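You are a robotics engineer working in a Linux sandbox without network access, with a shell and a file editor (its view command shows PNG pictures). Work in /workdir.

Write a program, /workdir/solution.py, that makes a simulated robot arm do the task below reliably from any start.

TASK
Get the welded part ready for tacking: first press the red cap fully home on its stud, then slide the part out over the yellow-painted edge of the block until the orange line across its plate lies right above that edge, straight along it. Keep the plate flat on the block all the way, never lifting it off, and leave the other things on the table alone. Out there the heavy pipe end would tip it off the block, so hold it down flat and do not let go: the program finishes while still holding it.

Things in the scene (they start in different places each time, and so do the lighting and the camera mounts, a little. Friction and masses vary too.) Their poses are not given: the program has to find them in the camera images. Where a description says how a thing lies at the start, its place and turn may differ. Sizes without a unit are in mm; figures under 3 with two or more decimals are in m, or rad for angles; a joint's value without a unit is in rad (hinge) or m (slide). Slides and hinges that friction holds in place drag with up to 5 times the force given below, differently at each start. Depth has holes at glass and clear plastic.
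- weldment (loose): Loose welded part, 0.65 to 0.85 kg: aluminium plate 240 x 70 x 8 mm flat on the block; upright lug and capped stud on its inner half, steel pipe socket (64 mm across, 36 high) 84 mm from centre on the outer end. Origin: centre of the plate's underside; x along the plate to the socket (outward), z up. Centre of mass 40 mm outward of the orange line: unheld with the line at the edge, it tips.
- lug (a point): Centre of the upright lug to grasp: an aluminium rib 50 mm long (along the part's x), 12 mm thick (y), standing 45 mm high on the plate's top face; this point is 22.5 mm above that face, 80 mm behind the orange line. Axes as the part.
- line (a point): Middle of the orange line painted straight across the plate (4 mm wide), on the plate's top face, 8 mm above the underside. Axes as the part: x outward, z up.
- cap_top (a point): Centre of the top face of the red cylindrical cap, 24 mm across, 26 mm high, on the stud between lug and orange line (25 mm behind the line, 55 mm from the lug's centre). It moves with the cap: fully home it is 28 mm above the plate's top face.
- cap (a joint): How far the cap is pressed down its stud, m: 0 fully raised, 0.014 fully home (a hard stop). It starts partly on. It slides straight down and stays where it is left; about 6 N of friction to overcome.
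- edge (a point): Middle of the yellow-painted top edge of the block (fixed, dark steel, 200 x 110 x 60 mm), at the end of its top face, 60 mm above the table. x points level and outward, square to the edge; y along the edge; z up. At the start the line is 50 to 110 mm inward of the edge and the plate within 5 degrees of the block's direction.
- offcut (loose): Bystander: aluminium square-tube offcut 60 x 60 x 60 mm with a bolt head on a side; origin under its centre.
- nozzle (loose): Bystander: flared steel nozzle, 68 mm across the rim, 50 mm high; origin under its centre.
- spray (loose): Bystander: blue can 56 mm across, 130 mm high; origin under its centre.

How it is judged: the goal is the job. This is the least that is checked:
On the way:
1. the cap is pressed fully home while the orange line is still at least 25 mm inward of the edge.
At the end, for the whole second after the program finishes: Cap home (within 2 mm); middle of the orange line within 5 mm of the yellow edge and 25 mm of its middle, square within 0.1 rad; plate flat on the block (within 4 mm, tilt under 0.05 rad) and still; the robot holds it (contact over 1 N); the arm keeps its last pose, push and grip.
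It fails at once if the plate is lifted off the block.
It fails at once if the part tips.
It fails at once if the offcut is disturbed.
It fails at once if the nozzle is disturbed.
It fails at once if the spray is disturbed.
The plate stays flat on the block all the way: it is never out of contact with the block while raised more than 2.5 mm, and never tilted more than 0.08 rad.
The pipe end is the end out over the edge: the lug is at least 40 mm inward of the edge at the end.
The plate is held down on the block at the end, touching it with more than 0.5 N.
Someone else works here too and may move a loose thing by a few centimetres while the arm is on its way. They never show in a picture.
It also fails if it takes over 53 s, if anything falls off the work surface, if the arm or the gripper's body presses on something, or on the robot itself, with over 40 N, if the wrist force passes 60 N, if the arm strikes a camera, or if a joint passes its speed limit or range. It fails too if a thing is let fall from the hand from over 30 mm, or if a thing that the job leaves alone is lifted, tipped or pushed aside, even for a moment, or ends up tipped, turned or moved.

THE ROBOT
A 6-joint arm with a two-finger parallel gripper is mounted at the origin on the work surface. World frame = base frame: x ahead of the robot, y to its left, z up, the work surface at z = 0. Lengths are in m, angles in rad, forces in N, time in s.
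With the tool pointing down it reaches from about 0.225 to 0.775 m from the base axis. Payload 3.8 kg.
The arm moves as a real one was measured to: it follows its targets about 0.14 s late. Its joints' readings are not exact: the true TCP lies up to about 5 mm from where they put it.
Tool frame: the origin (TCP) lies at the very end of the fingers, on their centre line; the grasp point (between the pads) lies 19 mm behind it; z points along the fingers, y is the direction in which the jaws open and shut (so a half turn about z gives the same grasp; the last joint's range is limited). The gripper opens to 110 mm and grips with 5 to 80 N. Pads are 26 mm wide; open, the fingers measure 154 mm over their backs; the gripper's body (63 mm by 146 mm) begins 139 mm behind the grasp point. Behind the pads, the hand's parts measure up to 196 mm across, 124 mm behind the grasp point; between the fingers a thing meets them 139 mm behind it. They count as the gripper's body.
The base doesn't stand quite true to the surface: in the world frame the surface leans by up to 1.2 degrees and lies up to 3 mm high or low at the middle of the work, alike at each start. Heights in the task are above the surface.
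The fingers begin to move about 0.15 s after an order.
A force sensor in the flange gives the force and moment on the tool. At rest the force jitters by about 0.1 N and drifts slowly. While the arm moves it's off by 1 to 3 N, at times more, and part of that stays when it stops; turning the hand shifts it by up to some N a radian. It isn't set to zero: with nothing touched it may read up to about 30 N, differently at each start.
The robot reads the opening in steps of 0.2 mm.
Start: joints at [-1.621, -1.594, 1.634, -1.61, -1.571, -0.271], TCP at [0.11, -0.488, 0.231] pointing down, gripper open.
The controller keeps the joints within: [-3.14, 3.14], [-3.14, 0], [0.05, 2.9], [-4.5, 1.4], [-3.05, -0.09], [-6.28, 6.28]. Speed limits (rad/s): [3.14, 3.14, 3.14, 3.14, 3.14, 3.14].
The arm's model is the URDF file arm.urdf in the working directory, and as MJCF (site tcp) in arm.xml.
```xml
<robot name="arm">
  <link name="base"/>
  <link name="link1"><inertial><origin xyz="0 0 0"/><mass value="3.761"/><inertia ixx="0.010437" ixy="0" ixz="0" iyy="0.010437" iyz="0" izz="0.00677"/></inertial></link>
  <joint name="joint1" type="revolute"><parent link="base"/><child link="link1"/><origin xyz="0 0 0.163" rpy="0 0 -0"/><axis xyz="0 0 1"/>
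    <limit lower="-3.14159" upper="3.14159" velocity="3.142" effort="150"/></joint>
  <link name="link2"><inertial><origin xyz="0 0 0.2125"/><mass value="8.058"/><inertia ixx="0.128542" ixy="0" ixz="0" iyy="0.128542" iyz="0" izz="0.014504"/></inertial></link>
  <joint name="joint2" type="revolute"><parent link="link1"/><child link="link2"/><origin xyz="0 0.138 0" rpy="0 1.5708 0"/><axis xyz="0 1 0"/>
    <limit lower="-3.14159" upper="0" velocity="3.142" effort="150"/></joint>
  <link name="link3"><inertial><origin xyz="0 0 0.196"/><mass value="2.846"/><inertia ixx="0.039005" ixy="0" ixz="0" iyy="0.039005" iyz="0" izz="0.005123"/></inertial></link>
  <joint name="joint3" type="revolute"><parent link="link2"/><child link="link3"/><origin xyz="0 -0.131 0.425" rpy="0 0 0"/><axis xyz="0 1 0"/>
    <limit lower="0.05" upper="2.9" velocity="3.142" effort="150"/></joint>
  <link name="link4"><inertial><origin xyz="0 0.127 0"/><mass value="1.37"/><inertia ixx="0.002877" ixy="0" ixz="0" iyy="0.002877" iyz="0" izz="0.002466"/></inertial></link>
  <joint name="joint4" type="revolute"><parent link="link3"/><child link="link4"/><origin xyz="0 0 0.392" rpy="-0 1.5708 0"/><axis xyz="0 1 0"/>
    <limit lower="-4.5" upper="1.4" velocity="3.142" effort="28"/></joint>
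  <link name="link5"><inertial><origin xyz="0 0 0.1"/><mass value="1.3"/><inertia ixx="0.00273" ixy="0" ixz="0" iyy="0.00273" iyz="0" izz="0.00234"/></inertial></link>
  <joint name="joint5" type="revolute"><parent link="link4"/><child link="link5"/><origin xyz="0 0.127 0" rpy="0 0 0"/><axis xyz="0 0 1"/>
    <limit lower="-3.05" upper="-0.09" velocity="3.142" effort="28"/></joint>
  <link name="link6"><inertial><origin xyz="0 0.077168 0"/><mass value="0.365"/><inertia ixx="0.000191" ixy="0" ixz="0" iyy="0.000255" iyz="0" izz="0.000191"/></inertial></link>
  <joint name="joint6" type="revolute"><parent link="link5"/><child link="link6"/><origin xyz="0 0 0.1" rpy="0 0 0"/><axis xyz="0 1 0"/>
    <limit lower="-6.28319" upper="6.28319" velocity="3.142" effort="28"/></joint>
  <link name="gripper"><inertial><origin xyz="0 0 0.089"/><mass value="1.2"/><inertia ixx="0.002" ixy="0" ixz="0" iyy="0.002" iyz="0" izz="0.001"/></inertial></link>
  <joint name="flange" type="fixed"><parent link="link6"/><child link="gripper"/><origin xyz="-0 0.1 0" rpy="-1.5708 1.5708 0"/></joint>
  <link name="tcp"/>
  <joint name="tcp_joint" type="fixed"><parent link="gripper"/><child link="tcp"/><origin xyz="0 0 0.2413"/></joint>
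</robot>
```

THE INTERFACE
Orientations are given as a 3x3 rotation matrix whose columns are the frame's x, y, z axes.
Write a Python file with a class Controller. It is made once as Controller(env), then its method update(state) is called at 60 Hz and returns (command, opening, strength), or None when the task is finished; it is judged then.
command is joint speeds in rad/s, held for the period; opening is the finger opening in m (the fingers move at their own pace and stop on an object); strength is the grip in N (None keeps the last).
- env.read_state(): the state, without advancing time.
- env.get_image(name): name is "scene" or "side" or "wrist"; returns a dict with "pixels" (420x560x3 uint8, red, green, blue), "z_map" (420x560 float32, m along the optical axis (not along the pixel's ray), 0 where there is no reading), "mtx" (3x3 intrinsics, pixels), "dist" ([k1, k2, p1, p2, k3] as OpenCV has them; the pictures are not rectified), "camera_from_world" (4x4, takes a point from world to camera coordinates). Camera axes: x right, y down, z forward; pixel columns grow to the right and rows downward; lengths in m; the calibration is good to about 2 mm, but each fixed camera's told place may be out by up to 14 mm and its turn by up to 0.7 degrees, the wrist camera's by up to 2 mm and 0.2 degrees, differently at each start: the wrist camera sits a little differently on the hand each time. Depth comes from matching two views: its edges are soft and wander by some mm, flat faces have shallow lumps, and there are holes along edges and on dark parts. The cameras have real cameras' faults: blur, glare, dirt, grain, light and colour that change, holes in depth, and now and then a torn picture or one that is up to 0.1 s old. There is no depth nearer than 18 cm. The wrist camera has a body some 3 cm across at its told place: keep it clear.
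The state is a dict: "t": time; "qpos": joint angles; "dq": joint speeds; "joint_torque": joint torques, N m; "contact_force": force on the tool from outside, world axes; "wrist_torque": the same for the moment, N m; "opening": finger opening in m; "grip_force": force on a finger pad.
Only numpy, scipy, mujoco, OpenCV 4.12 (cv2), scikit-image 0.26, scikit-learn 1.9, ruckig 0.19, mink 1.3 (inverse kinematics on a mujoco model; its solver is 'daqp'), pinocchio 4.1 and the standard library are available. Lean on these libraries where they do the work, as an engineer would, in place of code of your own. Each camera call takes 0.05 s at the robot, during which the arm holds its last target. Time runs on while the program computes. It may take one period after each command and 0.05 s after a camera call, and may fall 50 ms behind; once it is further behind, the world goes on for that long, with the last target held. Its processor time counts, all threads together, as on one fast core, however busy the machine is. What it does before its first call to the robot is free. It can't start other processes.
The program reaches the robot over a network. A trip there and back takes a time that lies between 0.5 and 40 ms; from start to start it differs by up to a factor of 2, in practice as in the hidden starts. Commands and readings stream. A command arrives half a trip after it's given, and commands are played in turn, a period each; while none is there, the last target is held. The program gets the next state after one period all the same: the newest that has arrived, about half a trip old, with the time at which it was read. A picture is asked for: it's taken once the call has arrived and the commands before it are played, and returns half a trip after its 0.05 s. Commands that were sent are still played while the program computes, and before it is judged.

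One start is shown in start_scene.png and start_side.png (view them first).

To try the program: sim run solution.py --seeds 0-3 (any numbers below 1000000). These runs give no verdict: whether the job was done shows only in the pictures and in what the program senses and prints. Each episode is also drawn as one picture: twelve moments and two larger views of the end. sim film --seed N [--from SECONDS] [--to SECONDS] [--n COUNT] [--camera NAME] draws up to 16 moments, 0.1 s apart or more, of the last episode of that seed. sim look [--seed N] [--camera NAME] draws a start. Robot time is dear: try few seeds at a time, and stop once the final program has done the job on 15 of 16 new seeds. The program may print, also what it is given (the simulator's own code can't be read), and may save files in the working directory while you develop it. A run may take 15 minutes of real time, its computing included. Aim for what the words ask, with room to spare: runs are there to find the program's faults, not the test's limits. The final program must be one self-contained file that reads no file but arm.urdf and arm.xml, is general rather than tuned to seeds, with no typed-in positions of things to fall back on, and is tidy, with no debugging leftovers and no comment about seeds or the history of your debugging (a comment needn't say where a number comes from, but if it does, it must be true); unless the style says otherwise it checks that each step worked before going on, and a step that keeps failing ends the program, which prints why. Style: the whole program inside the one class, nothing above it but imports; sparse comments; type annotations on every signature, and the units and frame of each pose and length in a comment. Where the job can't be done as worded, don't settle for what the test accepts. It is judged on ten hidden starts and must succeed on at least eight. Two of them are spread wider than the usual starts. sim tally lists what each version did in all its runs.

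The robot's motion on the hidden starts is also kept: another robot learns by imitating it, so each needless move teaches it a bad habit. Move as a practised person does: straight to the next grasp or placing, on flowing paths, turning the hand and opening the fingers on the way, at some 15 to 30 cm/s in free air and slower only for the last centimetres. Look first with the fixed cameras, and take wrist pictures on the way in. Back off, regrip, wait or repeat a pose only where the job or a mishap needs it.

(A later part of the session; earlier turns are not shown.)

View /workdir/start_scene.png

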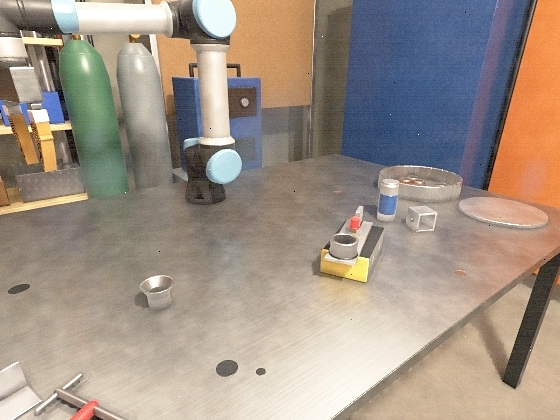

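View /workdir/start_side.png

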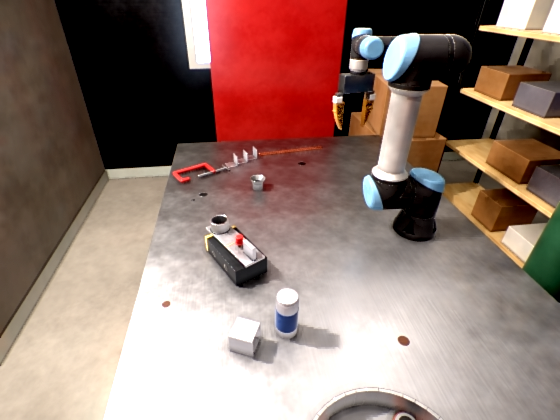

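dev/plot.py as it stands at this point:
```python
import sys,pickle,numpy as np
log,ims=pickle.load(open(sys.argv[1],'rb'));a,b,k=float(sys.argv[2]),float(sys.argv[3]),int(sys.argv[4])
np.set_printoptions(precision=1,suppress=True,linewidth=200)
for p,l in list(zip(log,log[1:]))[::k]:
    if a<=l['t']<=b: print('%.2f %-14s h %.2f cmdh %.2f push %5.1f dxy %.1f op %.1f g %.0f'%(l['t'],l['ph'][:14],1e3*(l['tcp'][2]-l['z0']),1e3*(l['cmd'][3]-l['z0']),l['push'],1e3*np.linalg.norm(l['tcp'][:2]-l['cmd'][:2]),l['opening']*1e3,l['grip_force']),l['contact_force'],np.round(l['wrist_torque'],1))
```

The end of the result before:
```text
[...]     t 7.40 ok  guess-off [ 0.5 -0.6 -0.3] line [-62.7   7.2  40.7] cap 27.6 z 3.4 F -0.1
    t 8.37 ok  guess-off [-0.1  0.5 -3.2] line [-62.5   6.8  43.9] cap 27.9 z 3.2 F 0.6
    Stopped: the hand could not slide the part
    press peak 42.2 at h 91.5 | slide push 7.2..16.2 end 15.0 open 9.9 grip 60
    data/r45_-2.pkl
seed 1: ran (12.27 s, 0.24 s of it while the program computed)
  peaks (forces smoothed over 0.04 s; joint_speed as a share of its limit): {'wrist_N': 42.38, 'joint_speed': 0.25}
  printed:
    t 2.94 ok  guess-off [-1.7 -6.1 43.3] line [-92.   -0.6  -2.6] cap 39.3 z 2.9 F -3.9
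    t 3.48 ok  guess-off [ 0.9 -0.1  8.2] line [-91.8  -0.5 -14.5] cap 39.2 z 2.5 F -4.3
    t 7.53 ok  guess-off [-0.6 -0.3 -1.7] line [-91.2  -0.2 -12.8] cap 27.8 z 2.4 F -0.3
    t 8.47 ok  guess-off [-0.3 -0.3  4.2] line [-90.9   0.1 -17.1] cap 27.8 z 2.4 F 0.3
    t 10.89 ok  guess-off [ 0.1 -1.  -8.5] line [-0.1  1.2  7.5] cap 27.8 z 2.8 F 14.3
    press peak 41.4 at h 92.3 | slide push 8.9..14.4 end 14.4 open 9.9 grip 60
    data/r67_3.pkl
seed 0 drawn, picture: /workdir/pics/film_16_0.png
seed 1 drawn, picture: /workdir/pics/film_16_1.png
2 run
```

```bash
cd /workdir; python dev/plot.py data/r45_-2.pkl 3 12.5 4
```

View /workdir/pics/film_16_1.png

```text
3.03 _line_up_over_ h 170.62 cmdh 163.46 push -16.1 dxy 29.3 op 109.9 g 0 [  8.4   8.7 -16. ] [ 0.3 -0.4 -0.1]
3.10 _line_up_over_ h 168.99 cmdh 155.76 push -16.2 dxy 23.0 op 109.9 g 0 [  8.7  10.5 -16.1] [ 0.3 -0.5 -0.1]
3.17 _line_up_over_ h 164.87 cmdh 148.99 push -17.3 dxy 16.1 op 109.9 g 0 [  7.7   9.8 -17.4] [ 0.4 -0.5 -0.1]
3.23 _line_up_over_ h 158.71 cmdh 145.54 push -17.1 dxy 9.3 op 109.9 g 0 [  8.7   9.2 -18. ] [ 0.4 -0.5 -0.1]
3.30 _press_cap     h 153.19 cmdh 145.70 push -18.3 dxy 4.5 op 109.9 g 0 [  8.2   9.5 -18.6] [ 0.4 -0.5 -0.1]
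3.43 _press_cap     h 146.96 cmdh 145.05 push -17.7 dxy 1.0 op 109.9 g 0 [  7.6   9.2 -17.7] [ 0.3 -0.4 -0.1]
3.50 _press_cap     h 146.10 cmdh 141.48 push -17.1 dxy 1.1 op 109.9 g 0 [  7.6   9.6 -17.1] [ 0.3 -0.4 -0.1]
3.57 _press_cap     h 145.03 cmdh 136.21 push -16.7 dxy 0.9 op 105.2 g 0 [  7.6   8.7 -16.5] [ 0.2 -0.4 -0.1]
3.63 _press_cap     h 142.30 cmdh 130.87 push -17.5 dxy 0.5 op 84.0 g 0 [  7.5   8.7 -17.7] [ 0.3 -0.4 -0.1]
3.70 _press_cap     h 138.12 cmdh 125.54 push   0.2 dxy 0.3 op 57.7 g 0 [  7.9   9.  -16.9] [ 0.3 -0.4 -0.1]
3.77 _press_cap     h 133.21 cmdh 120.22 push  -0.3 dxy 0.1 op 30.0 g 0 [  8.    8.7 -16.8] [ 0.2 -0.4 -0.1]
3.83 _press_cap     h 128.03 cmdh 115.53 push   0.2 dxy 0.1 op 8.2 g 0 [  8.1   8.8 -16.7] [ 0.3 -0.4 -0.1]
3.90 _press_cap     h 122.83 cmdh 111.77 push  -0.7 dxy 0.0 op 1.9 g 0 [  8.1   8.7 -18. ] [ 0.3 -0.4 -0.1]
3.97 _press_cap     h 118.05 cmdh 108.74 push  -0.7 dxy 0.0 op 0.4 g 0 [  7.7   9.1 -17.8] [ 0.3 -0.4 -0.1]
4.03 _press_cap     h 113.94 cmdh 106.31 push  -0.1 dxy 0.0 op 0.4 g 0 [  7.4   9.6 -17. ] [ 0.3 -0.4 -0.1]
4.10 _press_cap     h 110.54 cmdh 104.34 push  -0.4 dxy 0.0 op 0.4 g 0 [  8.    8.7 -17.4] [ 0.3 -0.4 -0.1]
4.17 _press_cap     h 107.78 cmdh 102.76 push  -0.4 dxy 0.0 op 0.4 g 0 [  7.6   8.9 -17.4] [ 0.3 -0.4 -0.1]
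4.23 _press_cap     h 105.58 cmdh 101.47 push  -0.0 dxy 0.0 op 0.4 g 0 [  8.3   8.6 -17.2] [ 0.3 -0.4 -0.1]
4.30 _press_cap     h 104.14 cmdh 100.43 push  11.8 dxy 0.3 op 0.4 g 6 [ 4.9  9.6 -5. ] [ 0.4  0.7 -0.1]
4.37 _press_cap     h 102.94 cmdh 99.59 push  11.3 dxy 0.3 op 0.4 g 6 [ 4.1  9.5 -5.7] [ 0.3  0.8 -0.1]
4.43 _press_cap     h 101.81 cmdh 98.91 push  11.6 dxy 0.4 op 0.4 g 6 [ 4.1  9.8 -5.3] [ 0.3  0.8 -0.1]
4.50 _press_cap     h 100.87 cmdh 98.36 push  11.9 dxy 0.4 op 0.4 g 6 [ 4.7  9.3 -5. ] [ 0.3  0.8 -0.1]
4.57 _press_cap     h 100.09 cmdh 97.92 push  12.0 dxy 0.4 op 0.4 g 6 [ 4.7  9.2 -5.2] [ 0.3  0.8 -0.1]
4.63 _press_cap     h 99.46 cmdh 97.56 push  11.8 dxy 0.4 op 0.4 g 6 [ 4.4  9.6 -5.1] [ 0.2  0.8 -0.1]
4.70 _press_cap     h 98.95 cmdh 97.22 push  12.1 dxy 0.4 op 0.4 g 6 [ 4.1  9.5 -5. ] [ 0.2  0.8 -0.1]
4.77 _press_cap     h 98.52 cmdh 96.89 push  11.9 dxy 0.4 op 0.4 g 6 [ 4.1  9.  -5.4] [ 0.2  0.8 -0.1]
4.83 _press_cap     h 98.16 cmdh 96.56 push  11.7 dxy 0.4 op 0.4 g 6 [ 4.2  9.1 -5.2] [ 0.2  0.8 -0.1]
4.90 _press_cap     h 97.81 cmdh 96.22 push  11.6 dxy 0.4 op 0.4 g 6 [ 4.4  9.3 -5.4] [ 0.2  0.8 -0.1]
4.97 _press_cap     h 97.48 cmdh 95.89 push  11.6 dxy 0.4 op 0.4 g 6 [ 4.4  9.3 -5.2] [ 0.2  0.8 -0.1]
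5.03 _press_cap     h 97.14 cmdh 95.56 push  11.6 dxy 0.4 op 0.4 g 6 [ 4.3  9.1 -5.5] [ 0.2  0.8 -0.1]
5.10 _press_cap     h 96.81 cmdh 95.22 push  11.6 dxy 0.4 op 0.4 g 6 [ 4.1  9.  -5.5] [ 0.2  0.8 -0.1]
5.17 _press_cap     h 96.48 cmdh 94.89 push  11.6 dxy 0.4 op 0.4 g 6 [ 3.9  8.2 -5.3] [ 0.2  0.8 -0.1]
5.23 _press_cap     h 96.14 cmdh 94.56 push  12.2 dxy 0.4 op 0.4 g 6 [ 4.3  8.7 -4.8] [ 0.2  0.8 -0.1]
5.30 _press_cap     h 95.81 cmdh 94.22 push  11.6 dxy 0.4 op 0.4 g 6 [ 4.5  9.1 -5.5] [ 0.2  0.8 -0.1]
5.37 _press_cap     h 95.47 cmdh 93.89 push  12.1 dxy 0.4 op 0.4 g 6 [ 4.6  9.  -5.1] [ 0.2  0.8 -0.1]
5.43 _press_cap     h 95.14 cmdh 93.56 push  11.5 dxy 0.4 op 0.4 g 6 [ 4.3  9.  -5.4] [ 0.1  0.8 -0.1]
5.50 _press_cap     h 94.80 cmdh 93.22 push  11.6 dxy 0.4 op 0.4 g 6 [ 4.1  8.7 -5.6] [ 0.1  0.8 -0.1]
5.57 _press_cap     h 94.47 cmdh 92.89 push  12.0 dxy 0.4 op 0.4 g 6 [ 4.2  8.5 -5.2] [ 0.1  0.8 -0.1]
5.63 _press_cap     h 94.15 cmdh 92.56 push  12.0 dxy 0.4 op 0.4 g 6 [ 4.1  8.9 -5.2] [ 0.1  0.8 -0.1]
5.70 _press_cap     h 93.81 cmdh 92.22 push  11.8 dxy 0.4 op 0.4 g 6 [ 4.1  8.8 -5.4] [ 0.1  0.8 -0.1]
5.77 _press_cap     h 93.47 cmdh 91.89 push  11.6 dxy 0.4 op 0.4 g 6 [ 4.6  8.7 -5.5] [ 0.1  0.8 -0.1]
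5.83 _press_cap     h 93.15 cmdh 91.56 push  11.8 dxy 0.4 op 0.4 g 6 [ 4.4  9.  -5.1] [ 0.1  0.8 -0.1]
5.90 _press_cap     h 92.91 cmdh 91.22 push  15.4 dxy 0.5 op 0.4 g 8 [ 3.4  8.9 -1.3] [ 0.1  1.2 -0.1]
5.97 _press_cap     h 92.76 cmdh 90.89 push  17.8 dxy 0.6 op 0.4 g 9 [3.2 8.8 1.4] [ 0.1  1.2 -0.1]
6.03 _press_cap     h 92.60 cmdh 90.56 push  20.3 dxy 0.7 op 0.4 g 10 [2.7 9.4 3.6] [ 0.2  1.4 -0.1]
6.10 _press_cap     h 92.44 cmdh 90.22 push  22.9 dxy 0.8 op 0.4 g 12 [ 2.  10.   6.4] [ 0.2  1.6 -0.2]
6.17 _press_cap     h 92.29 cmdh 89.89 push  25.6 dxy 0.9 op 0.4 g 13 [1.1 9.8 9.1] [ 0.2  1.8 -0.1]
6.23 _press_cap     h 92.15 cmdh 89.56 push  28.4 dxy 1.1 op 0.4 g 15 [ 0.7  9.5 11.8] [ 0.2  2.  -0.1]
6.30 _press_cap     h 91.99 cmdh 89.22 push  30.9 dxy 1.2 op 0.4 g 16 [ 0.1  9.7 14.4] [ 0.3  2.2 -0.2]
6.37 _press_cap     h 91.86 cmdh 88.89 push  34.1 dxy 1.3 op 0.4 g 17 [-0.4  9.8 17.4] [ 0.3  2.4 -0.2]
6.43 _press_cap     h 91.73 cmdh 88.56 push  36.9 dxy 1.4 op 0.4 g 19 [-1.1  9.9 20.5] [ 0.3  2.6 -0.2]
6.50 _cap_seen_home h 91.60 cmdh 88.81 push  40.1 dxy 1.6 op 0.4 g 20 [-1.6 10.3 23.5] [ 0.3  2.8 -0.2]
6.57 _cap_seen_home h 91.52 cmdh 92.04 push  42.2 dxy 1.7 op 0.4 g 21 [-2.1  9.8 25.1] [ 0.3  2.9 -0.2]
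6.63 _cap_seen_home h 91.89 cmdh 97.97 push  34.5 dxy 1.5 op 0.4 g 16 [ 0.8  9.9 15.2] [ 0.2  1.9 -0.1]
6.70 _cap_seen_home h 93.41 cmdh 103.47 push   9.3 dxy 1.0 op 0.4 g 3 [  9.8   8.8 -11.1] [ 0.  -0.8 -0.1]
6.77 _cap_seen_home h 96.44 cmdh 105.83 push  -1.7 dxy 0.1 op 0.4 g 0 [  7.5   8.8 -19. ] [ 0.3 -0.3 -0.1]
6.83 _cap_seen_home h 100.76 cmdh 106.00 push  -0.8 dxy 0.1 op 0.4 g 0 [  7.9   9.  -17.5] [ 0.3 -0.4 -0.1]
6.90 _cap_seen_home h 103.80 cmdh 106.00 push   0.5 dxy 0.2 op 5.2 g 0 [  7.5   8.9 -16.1] [ 0.2 -0.4 -0.1]
6.97 _cap_seen_home h 105.55 cmdh 106.36 push  -0.4 dxy 0.1 op 25.9 g 0 [  7.4   8.9 -17.7] [ 0.3 -0.4 -0.1]
7.03 _cap_seen_home h 106.06 cmdh 106.36 push  -1.2 dxy 1.1 op 36.5 g 0 [  8.    8.5 -18.2] [ 0.2 -0.4 -0.1]
7.10 _cap_seen_home h 106.26 cmdh 106.36 push  -1.2 dxy 4.2 op 39.1 g 0 [  7.6   9.3 -18. ] [ 0.2 -0.4 -0.1]
7.17 _cap_seen_home h 106.34 cmdh 106.36 push  -0.5 dxy 9.3 op 39.7 g 0 [  7.7   8.9 -17.3] [ 0.2 -0.4 -0.1]
7.23 _cap_seen_home h 106.36 cmdh 106.36 push  -1.1 dxy 15.1 op 40.0 g 0 [  7.8   8.8 -18.1] [ 0.1 -0.4 -0.1]
7.30 _cap_seen_home h 106.34 cmdh 106.36 push  -0.9 dxy 19.7 op 40.0 g 0 [  7.5   7.5 -18. ] [ 0.1 -0.3 -0.1]
7.37 _cap_seen_home h 106.39 cmdh 106.36 push  -0.1 dxy 22.1 op 40.0 g 0 [  7.8   8.6 -17.4] [ 0.2 -0.4 -0.1]
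7.50 _grip_lug      h 106.75 cmdh 106.61 push   0.3 dxy 13.4 op 40.0 g 0 [  8.4  10.4 -17.2] [ 0.5 -0.5 -0.1]
7.57 _grip_lug      h 106.69 cmdh 104.76 push  -0.1 dxy 13.7 op 40.0 g 0 [  7.8   8.7 -17.9] [ 0.2 -0.4 -0.1]
7.63 _grip_lug      h 106.45 cmdh 99.57 push   0.2 dxy 11.1 op 40.0 g 0 [  7.5   9.  -17.3] [ 0.3 -0.4 -0.1]
7.70 _grip_lug      h 104.87 cmdh 92.93 push   0.9 dxy 6.9 op 40.0 g 0 [  7.8   9.6 -17.1] [ 0.4 -0.4 -0.1]
7.77 _grip_lug      h 101.02 cmdh 86.27 push   1.1 dxy 3.3 op 40.0 g 0 [  8.    9.8 -16.7] [ 0.4 -0.4 -0.1]
7.83 _grip_lug      h 95.45 cmdh 79.65 push   1.0 dxy 1.3 op 40.0 g 0 [  8.    9.8 -16.5] [ 0.4 -0.4 -0.1]
7.90 _grip_lug      h 89.23 cmdh 74.68 push   1.1 dxy 0.5 op 40.0 g 0 [  8.   10.1 -16.8] [ 0.3 -0.4 -0.1]
7.97 _grip_lug      h 82.93 cmdh 73.05 push   0.5 dxy 0.2 op 40.0 g 0 [  7.7   9.1 -17.4] [ 0.3 -0.4 -0.1]
8.03 _grip_lug      h 77.88 cmdh 73.00 push  -0.3 dxy 0.1 op 40.0 g 0 [  7.9   8.9 -18.2] [ 0.3 -0.4 -0.1]
8.10 _grip_lug      h 74.99 cmdh 73.00 push   0.1 dxy 0.1 op 40.0 g 0 [  8.4   9.8 -17.4] [ 0.3 -0.4 -0.1]
8.17 _grip_lug      h 73.72 cmdh 73.00 push   0.3 dxy 0.1 op 40.0 g 0 [  7.6   9.2 -17.4] [ 0.3 -0.4 -0.1]
8.23 _grip_lug      h 73.27 cmdh 73.00 push   0.8 dxy 0.1 op 40.0 g 0 [  8.    9.1 -16.8] [ 0.3 -0.4 -0.1]
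8.30 _grip_lug      h 73.10 cmdh 73.00 push   0.2 dxy 0.0 op 30.9 g 0 [  8.    9.1 -17.2] [ 0.3 -0.4 -0.1]
8.37 _slide_out     h 73.27 cmdh 73.20 push   0.6 dxy 0.0 op 10.4 g 45 [  3.2  11.  -17.1] [ 0.7  0.6 -0.1]
8.50 _slide_out     h 73.26 cmdh 73.11 push   1.3 dxy 0.0 op 9.9 g 60 [  8.2   9.  -16.1] [ 0.3 -0.3 -0. ]
8.57 _slide_out     h 73.25 cmdh 73.02 push   1.8 dxy 0.0 op 9.9 g 60 [  7.7   9.  -15.3] [ 0.3 -0.2 -0.1]
8.63 _slide_out     h 73.24 cmdh 72.94 push   2.9 dxy 0.0 op 9.9 g 60 [  7.2   8.7 -14.5] [ 0.2  0.  -0.1]
8.70 _slide_out     h 73.22 cmdh 72.86 push   4.1 dxy 0.1 op 9.9 g 60 [  6.8   8.8 -13. ] [ 0.2  0.1 -0.1]
8.77 _slide_out     h 73.21 cmdh 72.80 push   5.2 dxy 0.1 op 9.9 g 60 [  6.3   8.7 -12. ] [ 0.2  0.3 -0.1]
8.83 _slide_out     h 73.20 cmdh 72.74 push   6.3 dxy 0.1 op 9.9 g 60 [  5.8   8.7 -10.7] [ 0.2  0.4 -0.1]
8.90 _slide_out     h 73.19 cmdh 72.68 push   7.2 dxy 0.1 op 9.9 g 60 [  5.3   8.7 -10. ] [ 0.2  0.6 -0.1]
8.97 _slide_out     h 73.18 cmdh 72.64 push   8.4 dxy 0.2 op 9.9 g 60 [ 5.1  8.6 -8.9] [ 0.2  0.7 -0.1]
9.03 _slide_out     h 72.87 cmdh 72.28 push   9.2 dxy 0.2 op 9.9 g 60 [ 5.1  8.6 -8. ] [ 0.2  0.8 -0.2]
9.10 _slide_out     h 72.85 cmdh 72.24 push   9.7 dxy 0.5 op 9.9 g 60 [ 4.7  8.9 -7.6] [ 0.2  0.8 -0.1]
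9.17 _slide_out     h 72.85 cmdh 72.22 push  10.1 dxy 2.5 op 9.9 g 60 [ 5.   9.1 -7.3] [ 0.4  0.7 -0.1]
9.23 _slide_out     h 72.86 cmdh 72.19 push   7.5 dxy 6.2 op 9.9 g 60 [  8.9  12.6 -10.3] [ 1.3 -0.5 -0.1]
9.30 _slide_out     h 72.86 cmdh 72.17 push   7.7 dxy 9.2 op 9.9 g 60 [ 9.7 12.6 -9.8] [ 1.3 -0.6 -0.1]
9.37 _slide_out     h 72.81 cmdh 72.14 push   7.2 dxy 10.7 op 9.9 g 60 [ 10.1  12.9 -10.2] [ 1.3 -0.5 -0.1]
9.43 _slide_out     h 72.85 cmdh 72.12 push   8.4 dxy 11.3 op 9.9 g 60 [ 9.4 12.8 -8.7] [ 1.3 -0.5 -0.1]
9.50 _slide_out     h 72.88 cmdh 72.10 push   8.8 dxy 11.6 op 9.9 g 60 [ 9.4 12.9 -8.7] [ 1.3 -0.5 -0.2]
9.57 _slide_out     h 72.93 cmdh 72.08 push   9.8 dxy 11.7 op 9.9 g 60 [ 9.8 12.7 -7.3] [ 1.4 -0.5 -0.1]
9.63 _slide_out     h 72.96 cmdh 72.07 push  10.5 dxy 11.8 op 9.9 g 60 [10.4 12.8 -6.9] [ 1.4 -0.5 -0.1]
9.70 _slide_out     h 73.01 cmdh 72.07 push  11.0 dxy 11.8 op 9.9 g 60 [10.1 13.  -6.4] [ 1.4 -0.5 -0.2]
9.77 _slide_out     h 73.04 cmdh 72.07 push  11.8 dxy 11.9 op 9.9 g 60 [ 9.2 13.5 -5.2] [ 1.5 -0.5 -0.1]
9.83 _slide_out     h 73.09 cmdh 72.07 push  12.5 dxy 11.9 op 9.9 g 60 [10.1 13.5 -4.5] [ 1.5 -0.5 -0.2]
9.90 _slide_out     h 73.13 cmdh 72.08 push  12.8 dxy 11.9 op 9.9 g 60 [ 9.4 13.8 -4.4] [ 1.5 -0.5 -0.2]
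9.97 _slide_out     h 73.17 cmdh 72.09 push  13.0 dxy 11.9 op 9.9 g 60 [ 8.9 13.3 -4.6] [ 1.5 -0.5 -0.1]
10.03 _slide_out     h 73.22 cmdh 72.10 push  13.3 dxy 11.5 op 9.9 g 60 [10.2 14.8 -4.2] [ 1.6 -0.5 -0.2]
10.10 _slide_out     h 73.26 cmdh 72.10 push  14.9 dxy 9.4 op 9.9 g 60 [10.6 13.6 -2.1] [ 1.6 -0.5 -0.2]
10.17 _slide_out     h 73.29 cmdh 72.10 push  14.6 dxy 6.1 op 9.9 g 60 [ 9.6 13.8 -2.6] [ 1.5 -0.5 -0.2]
10.23 _slide_out     h 73.38 cmdh 72.11 push  15.8 dxy 3.4 op 9.9 g 60 [ 9.6 13.3 -1.5] [ 1.6 -0.5 -0.1]
10.30 _slide_out     h 73.40 cmdh 72.11 push  16.0 dxy 2.1 op 9.9 g 60 [10.4 13.  -1.1] [ 1.6 -0.6 -0.2]
10.37 _slide_out     h 73.40 cmdh 72.12 push  16.0 dxy 1.6 op 9.9 g 60 [ 9.9 13.4 -1.1] [ 1.6 -0.6 -0.1]
10.43 _slide_out     h 73.41 cmdh 72.12 push  16.1 dxy 1.4 op 9.9 g 60 [10.5 13.5 -1.5] [ 1.7 -0.6 -0.2]
10.50 _slide_out     h 73.41 cmdh 72.13 push  16.0 dxy 1.3 op 9.9 g 60 [10.5 14.1 -1.2] [ 1.7 -0.6 -0.1]
10.57 _slide_out     h 73.41 cmdh 72.14 push  15.8 dxy 1.3 op 9.9 g 60 [10.2 13.6 -1.6] [ 1.6 -0.6 -0.1]
10.63 _slide_out     h 73.41 cmdh 72.14 push  15.9 dxy 1.3 op 9.9 g 60 [10.6 13.9 -1.4] [ 1.7 -0.7 -0.1]
10.70 _slide_out     h 73.42 cmdh 72.15 push  15.5 dxy 1.3 op 9.9 g 60 [10.8 14.1 -1.9] [ 1.7 -0.7 -0.2]
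10.77 _slide_out     h 73.41 cmdh 72.15 push  15.5 dxy 1.3 op 9.9 g 60 [10.6 14.1 -1.7] [ 1.7 -0.7 -0.1]
10.83 _slide_out     h 73.41 cmdh 72.15 push  15.3 dxy 1.3 op 9.9 g 60 [10.6 13.9 -1.9] [ 1.7 -0.7 -0.2]
10.90 _slide_out     h 73.42 cmdh 72.16 push  15.6 dxy 1.3 op 9.9 g 60 [10.8 14.1 -1.8] [ 1.7 -0.8 -0.2]
10.97 _slide_out     h 73.42 cmdh 72.16 push  15.3 dxy 1.3 op 9.9 g 60 [10.6 14.  -2. ] [ 1.7 -0.8 -0.2]
11.03 _slide_out     h 73.42 cmdh 72.16 push  15.2 dxy 1.3 op 9.9 g 60 [10.6 13.8 -2.1] [ 1.6 -0.8 -0.2]
11.10 _slide_out     h 73.42 cmdh 72.16 push  15.1 dxy 1.3 op 9.9 g 60 [10.8 13.6 -2.1] [ 1.6 -0.8 -0.2]
11.17 _slide_out     h 73.42 cmdh 72.16 push  15.0 dxy 1.3 op 9.9 g 60 [10.5 13.9 -2.1] [ 1.6 -0.8 -0.2]
11.23 _slide_out     h 73.42 cmdh 72.16 push  14.8 dxy 1.3 op 9.9 g 60 [10.9 14.1 -2.4] [ 1.6 -0.8 -0.1]
11.30 _slide_out     h 73.41 cmdh 72.16 push  15.1 dxy 1.3 op 9.9 g 60 [10.8 13.9 -2.1] [ 1.6 -0.8 -0.2]
11.37 _slide_out     h 73.41 cmdh 72.16 push  15.1 dxy 1.3 op 9.9 g 60 [10.4 13.9 -2.1] [ 1.6 -0.8 -0.1]
11.43 _slide_out     h 73.41 cmdh 72.16 push  15.2 dxy 1.3 op 9.9 g 60 [10.7 14.4 -2.1] [ 1.6 -0.8 -0.2]
11.50 _slide_out     h 73.42 cmdh 72.16 push  14.9 dxy 1.3 op 9.9 g 60 [10.6 14.1 -2.4] [ 1.6 -0.8 -0.2]
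11.57 _slide_out     h 73.41 cmdh 72.16 push  15.2 dxy 1.3 op 9.9 g 60 [10.8 14.  -2.2] [ 1.6 -0.8 -0.2]
11.63 _slide_out     h 73.43 cmdh 72.16 push  15.1 dxy 1.3 op 9.9 g 60 [10.5 13.7 -2. ] [ 1.6 -0.8 -0.2]
11.70 _slide_out     h 73.41 cmdh 72.16 push  15.0 dxy 1.3 op 9.9 g 60 [10.7 13.8 -2.7] [ 1.6 -0.8 -0.1]
11.77 _slide_out     h 73.41 cmdh 72.16 push  15.0 dxy 1.3 op 9.9 g 60 [10.7 13.7 -2.5] [ 1.6 -0.8 -0.1]
11.83 _slide_out     h 73.42 cmdh 72.16 push  14.8 dxy 1.3 op 9.9 g 60 [10.7 13.8 -2.5] [ 1.6 -0.8 -0.2]
11.90 _slide_out     h 73.41 cmdh 72.16 push  14.9 dxy 1.3 op 9.9 g 60 [10.8 13.8 -2.5] [ 1.6 -0.8 -0.2]
11.97 _slide_out     h 73.42 cmdh 72.16 push  14.8 dxy 1.3 op 9.9 g 60 [10.6 14.  -2.3] [ 1.6 -0.8 -0.2]
12.03 _slide_out     h 73.41 cmdh 72.16 push  14.9 dxy 1.3 op 9.9 g 60 [10.8 13.6 -2.4] [ 1.6 -0.8 -0.1]
12.10 _slide_out     h 73.41 cmdh 72.16 push  15.0 dxy 1.3 op 9.9 g 60 [10.6 13.5 -2.6] [ 1.6 -0.8 -0.1]
12.17 _slide_out     h 73.42 cmdh 72.16 push  15.0 dxy 1.3 op 9.9 g 60 [10.6 13.7 -2.4] [ 1.6 -0.8 -0.1]
12.23 _slide_out     h 73.42 cmdh 72.16 push  15.0 dxy 1.3 op 9.9 g 60 [10.8 14.  -2.4] [ 1.6 -0.8 -0.1]
12.30 _slide_out     h 73.42 cmdh 72.16 push  14.9 dxy 1.3 op 9.9 g 60 [10.5 13.9 -2.6] [ 1.6 -0.8 -0.2]
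12.37 _slide_out     h 73.42 cmdh 72.16 push  15.0 dxy 1.3 op 9.9 g 60 [11.  13.7 -2.3] [ 1.6 -0.8 -0.1]
12.43 _slide_out     h 73.41 cmdh 72.16 push  14.9 dxy 1.3 op 9.9 g 60 [10.5 13.9 -2.3] [ 1.6 -0.8 -0.1]
12.50 _slide_out     h 73.41 cmdh 72.16 push  15.2 dxy 1.3 op 9.9 g 60 [10.9 13.6 -2.1] [ 1.6 -0.8 -0.1]
```

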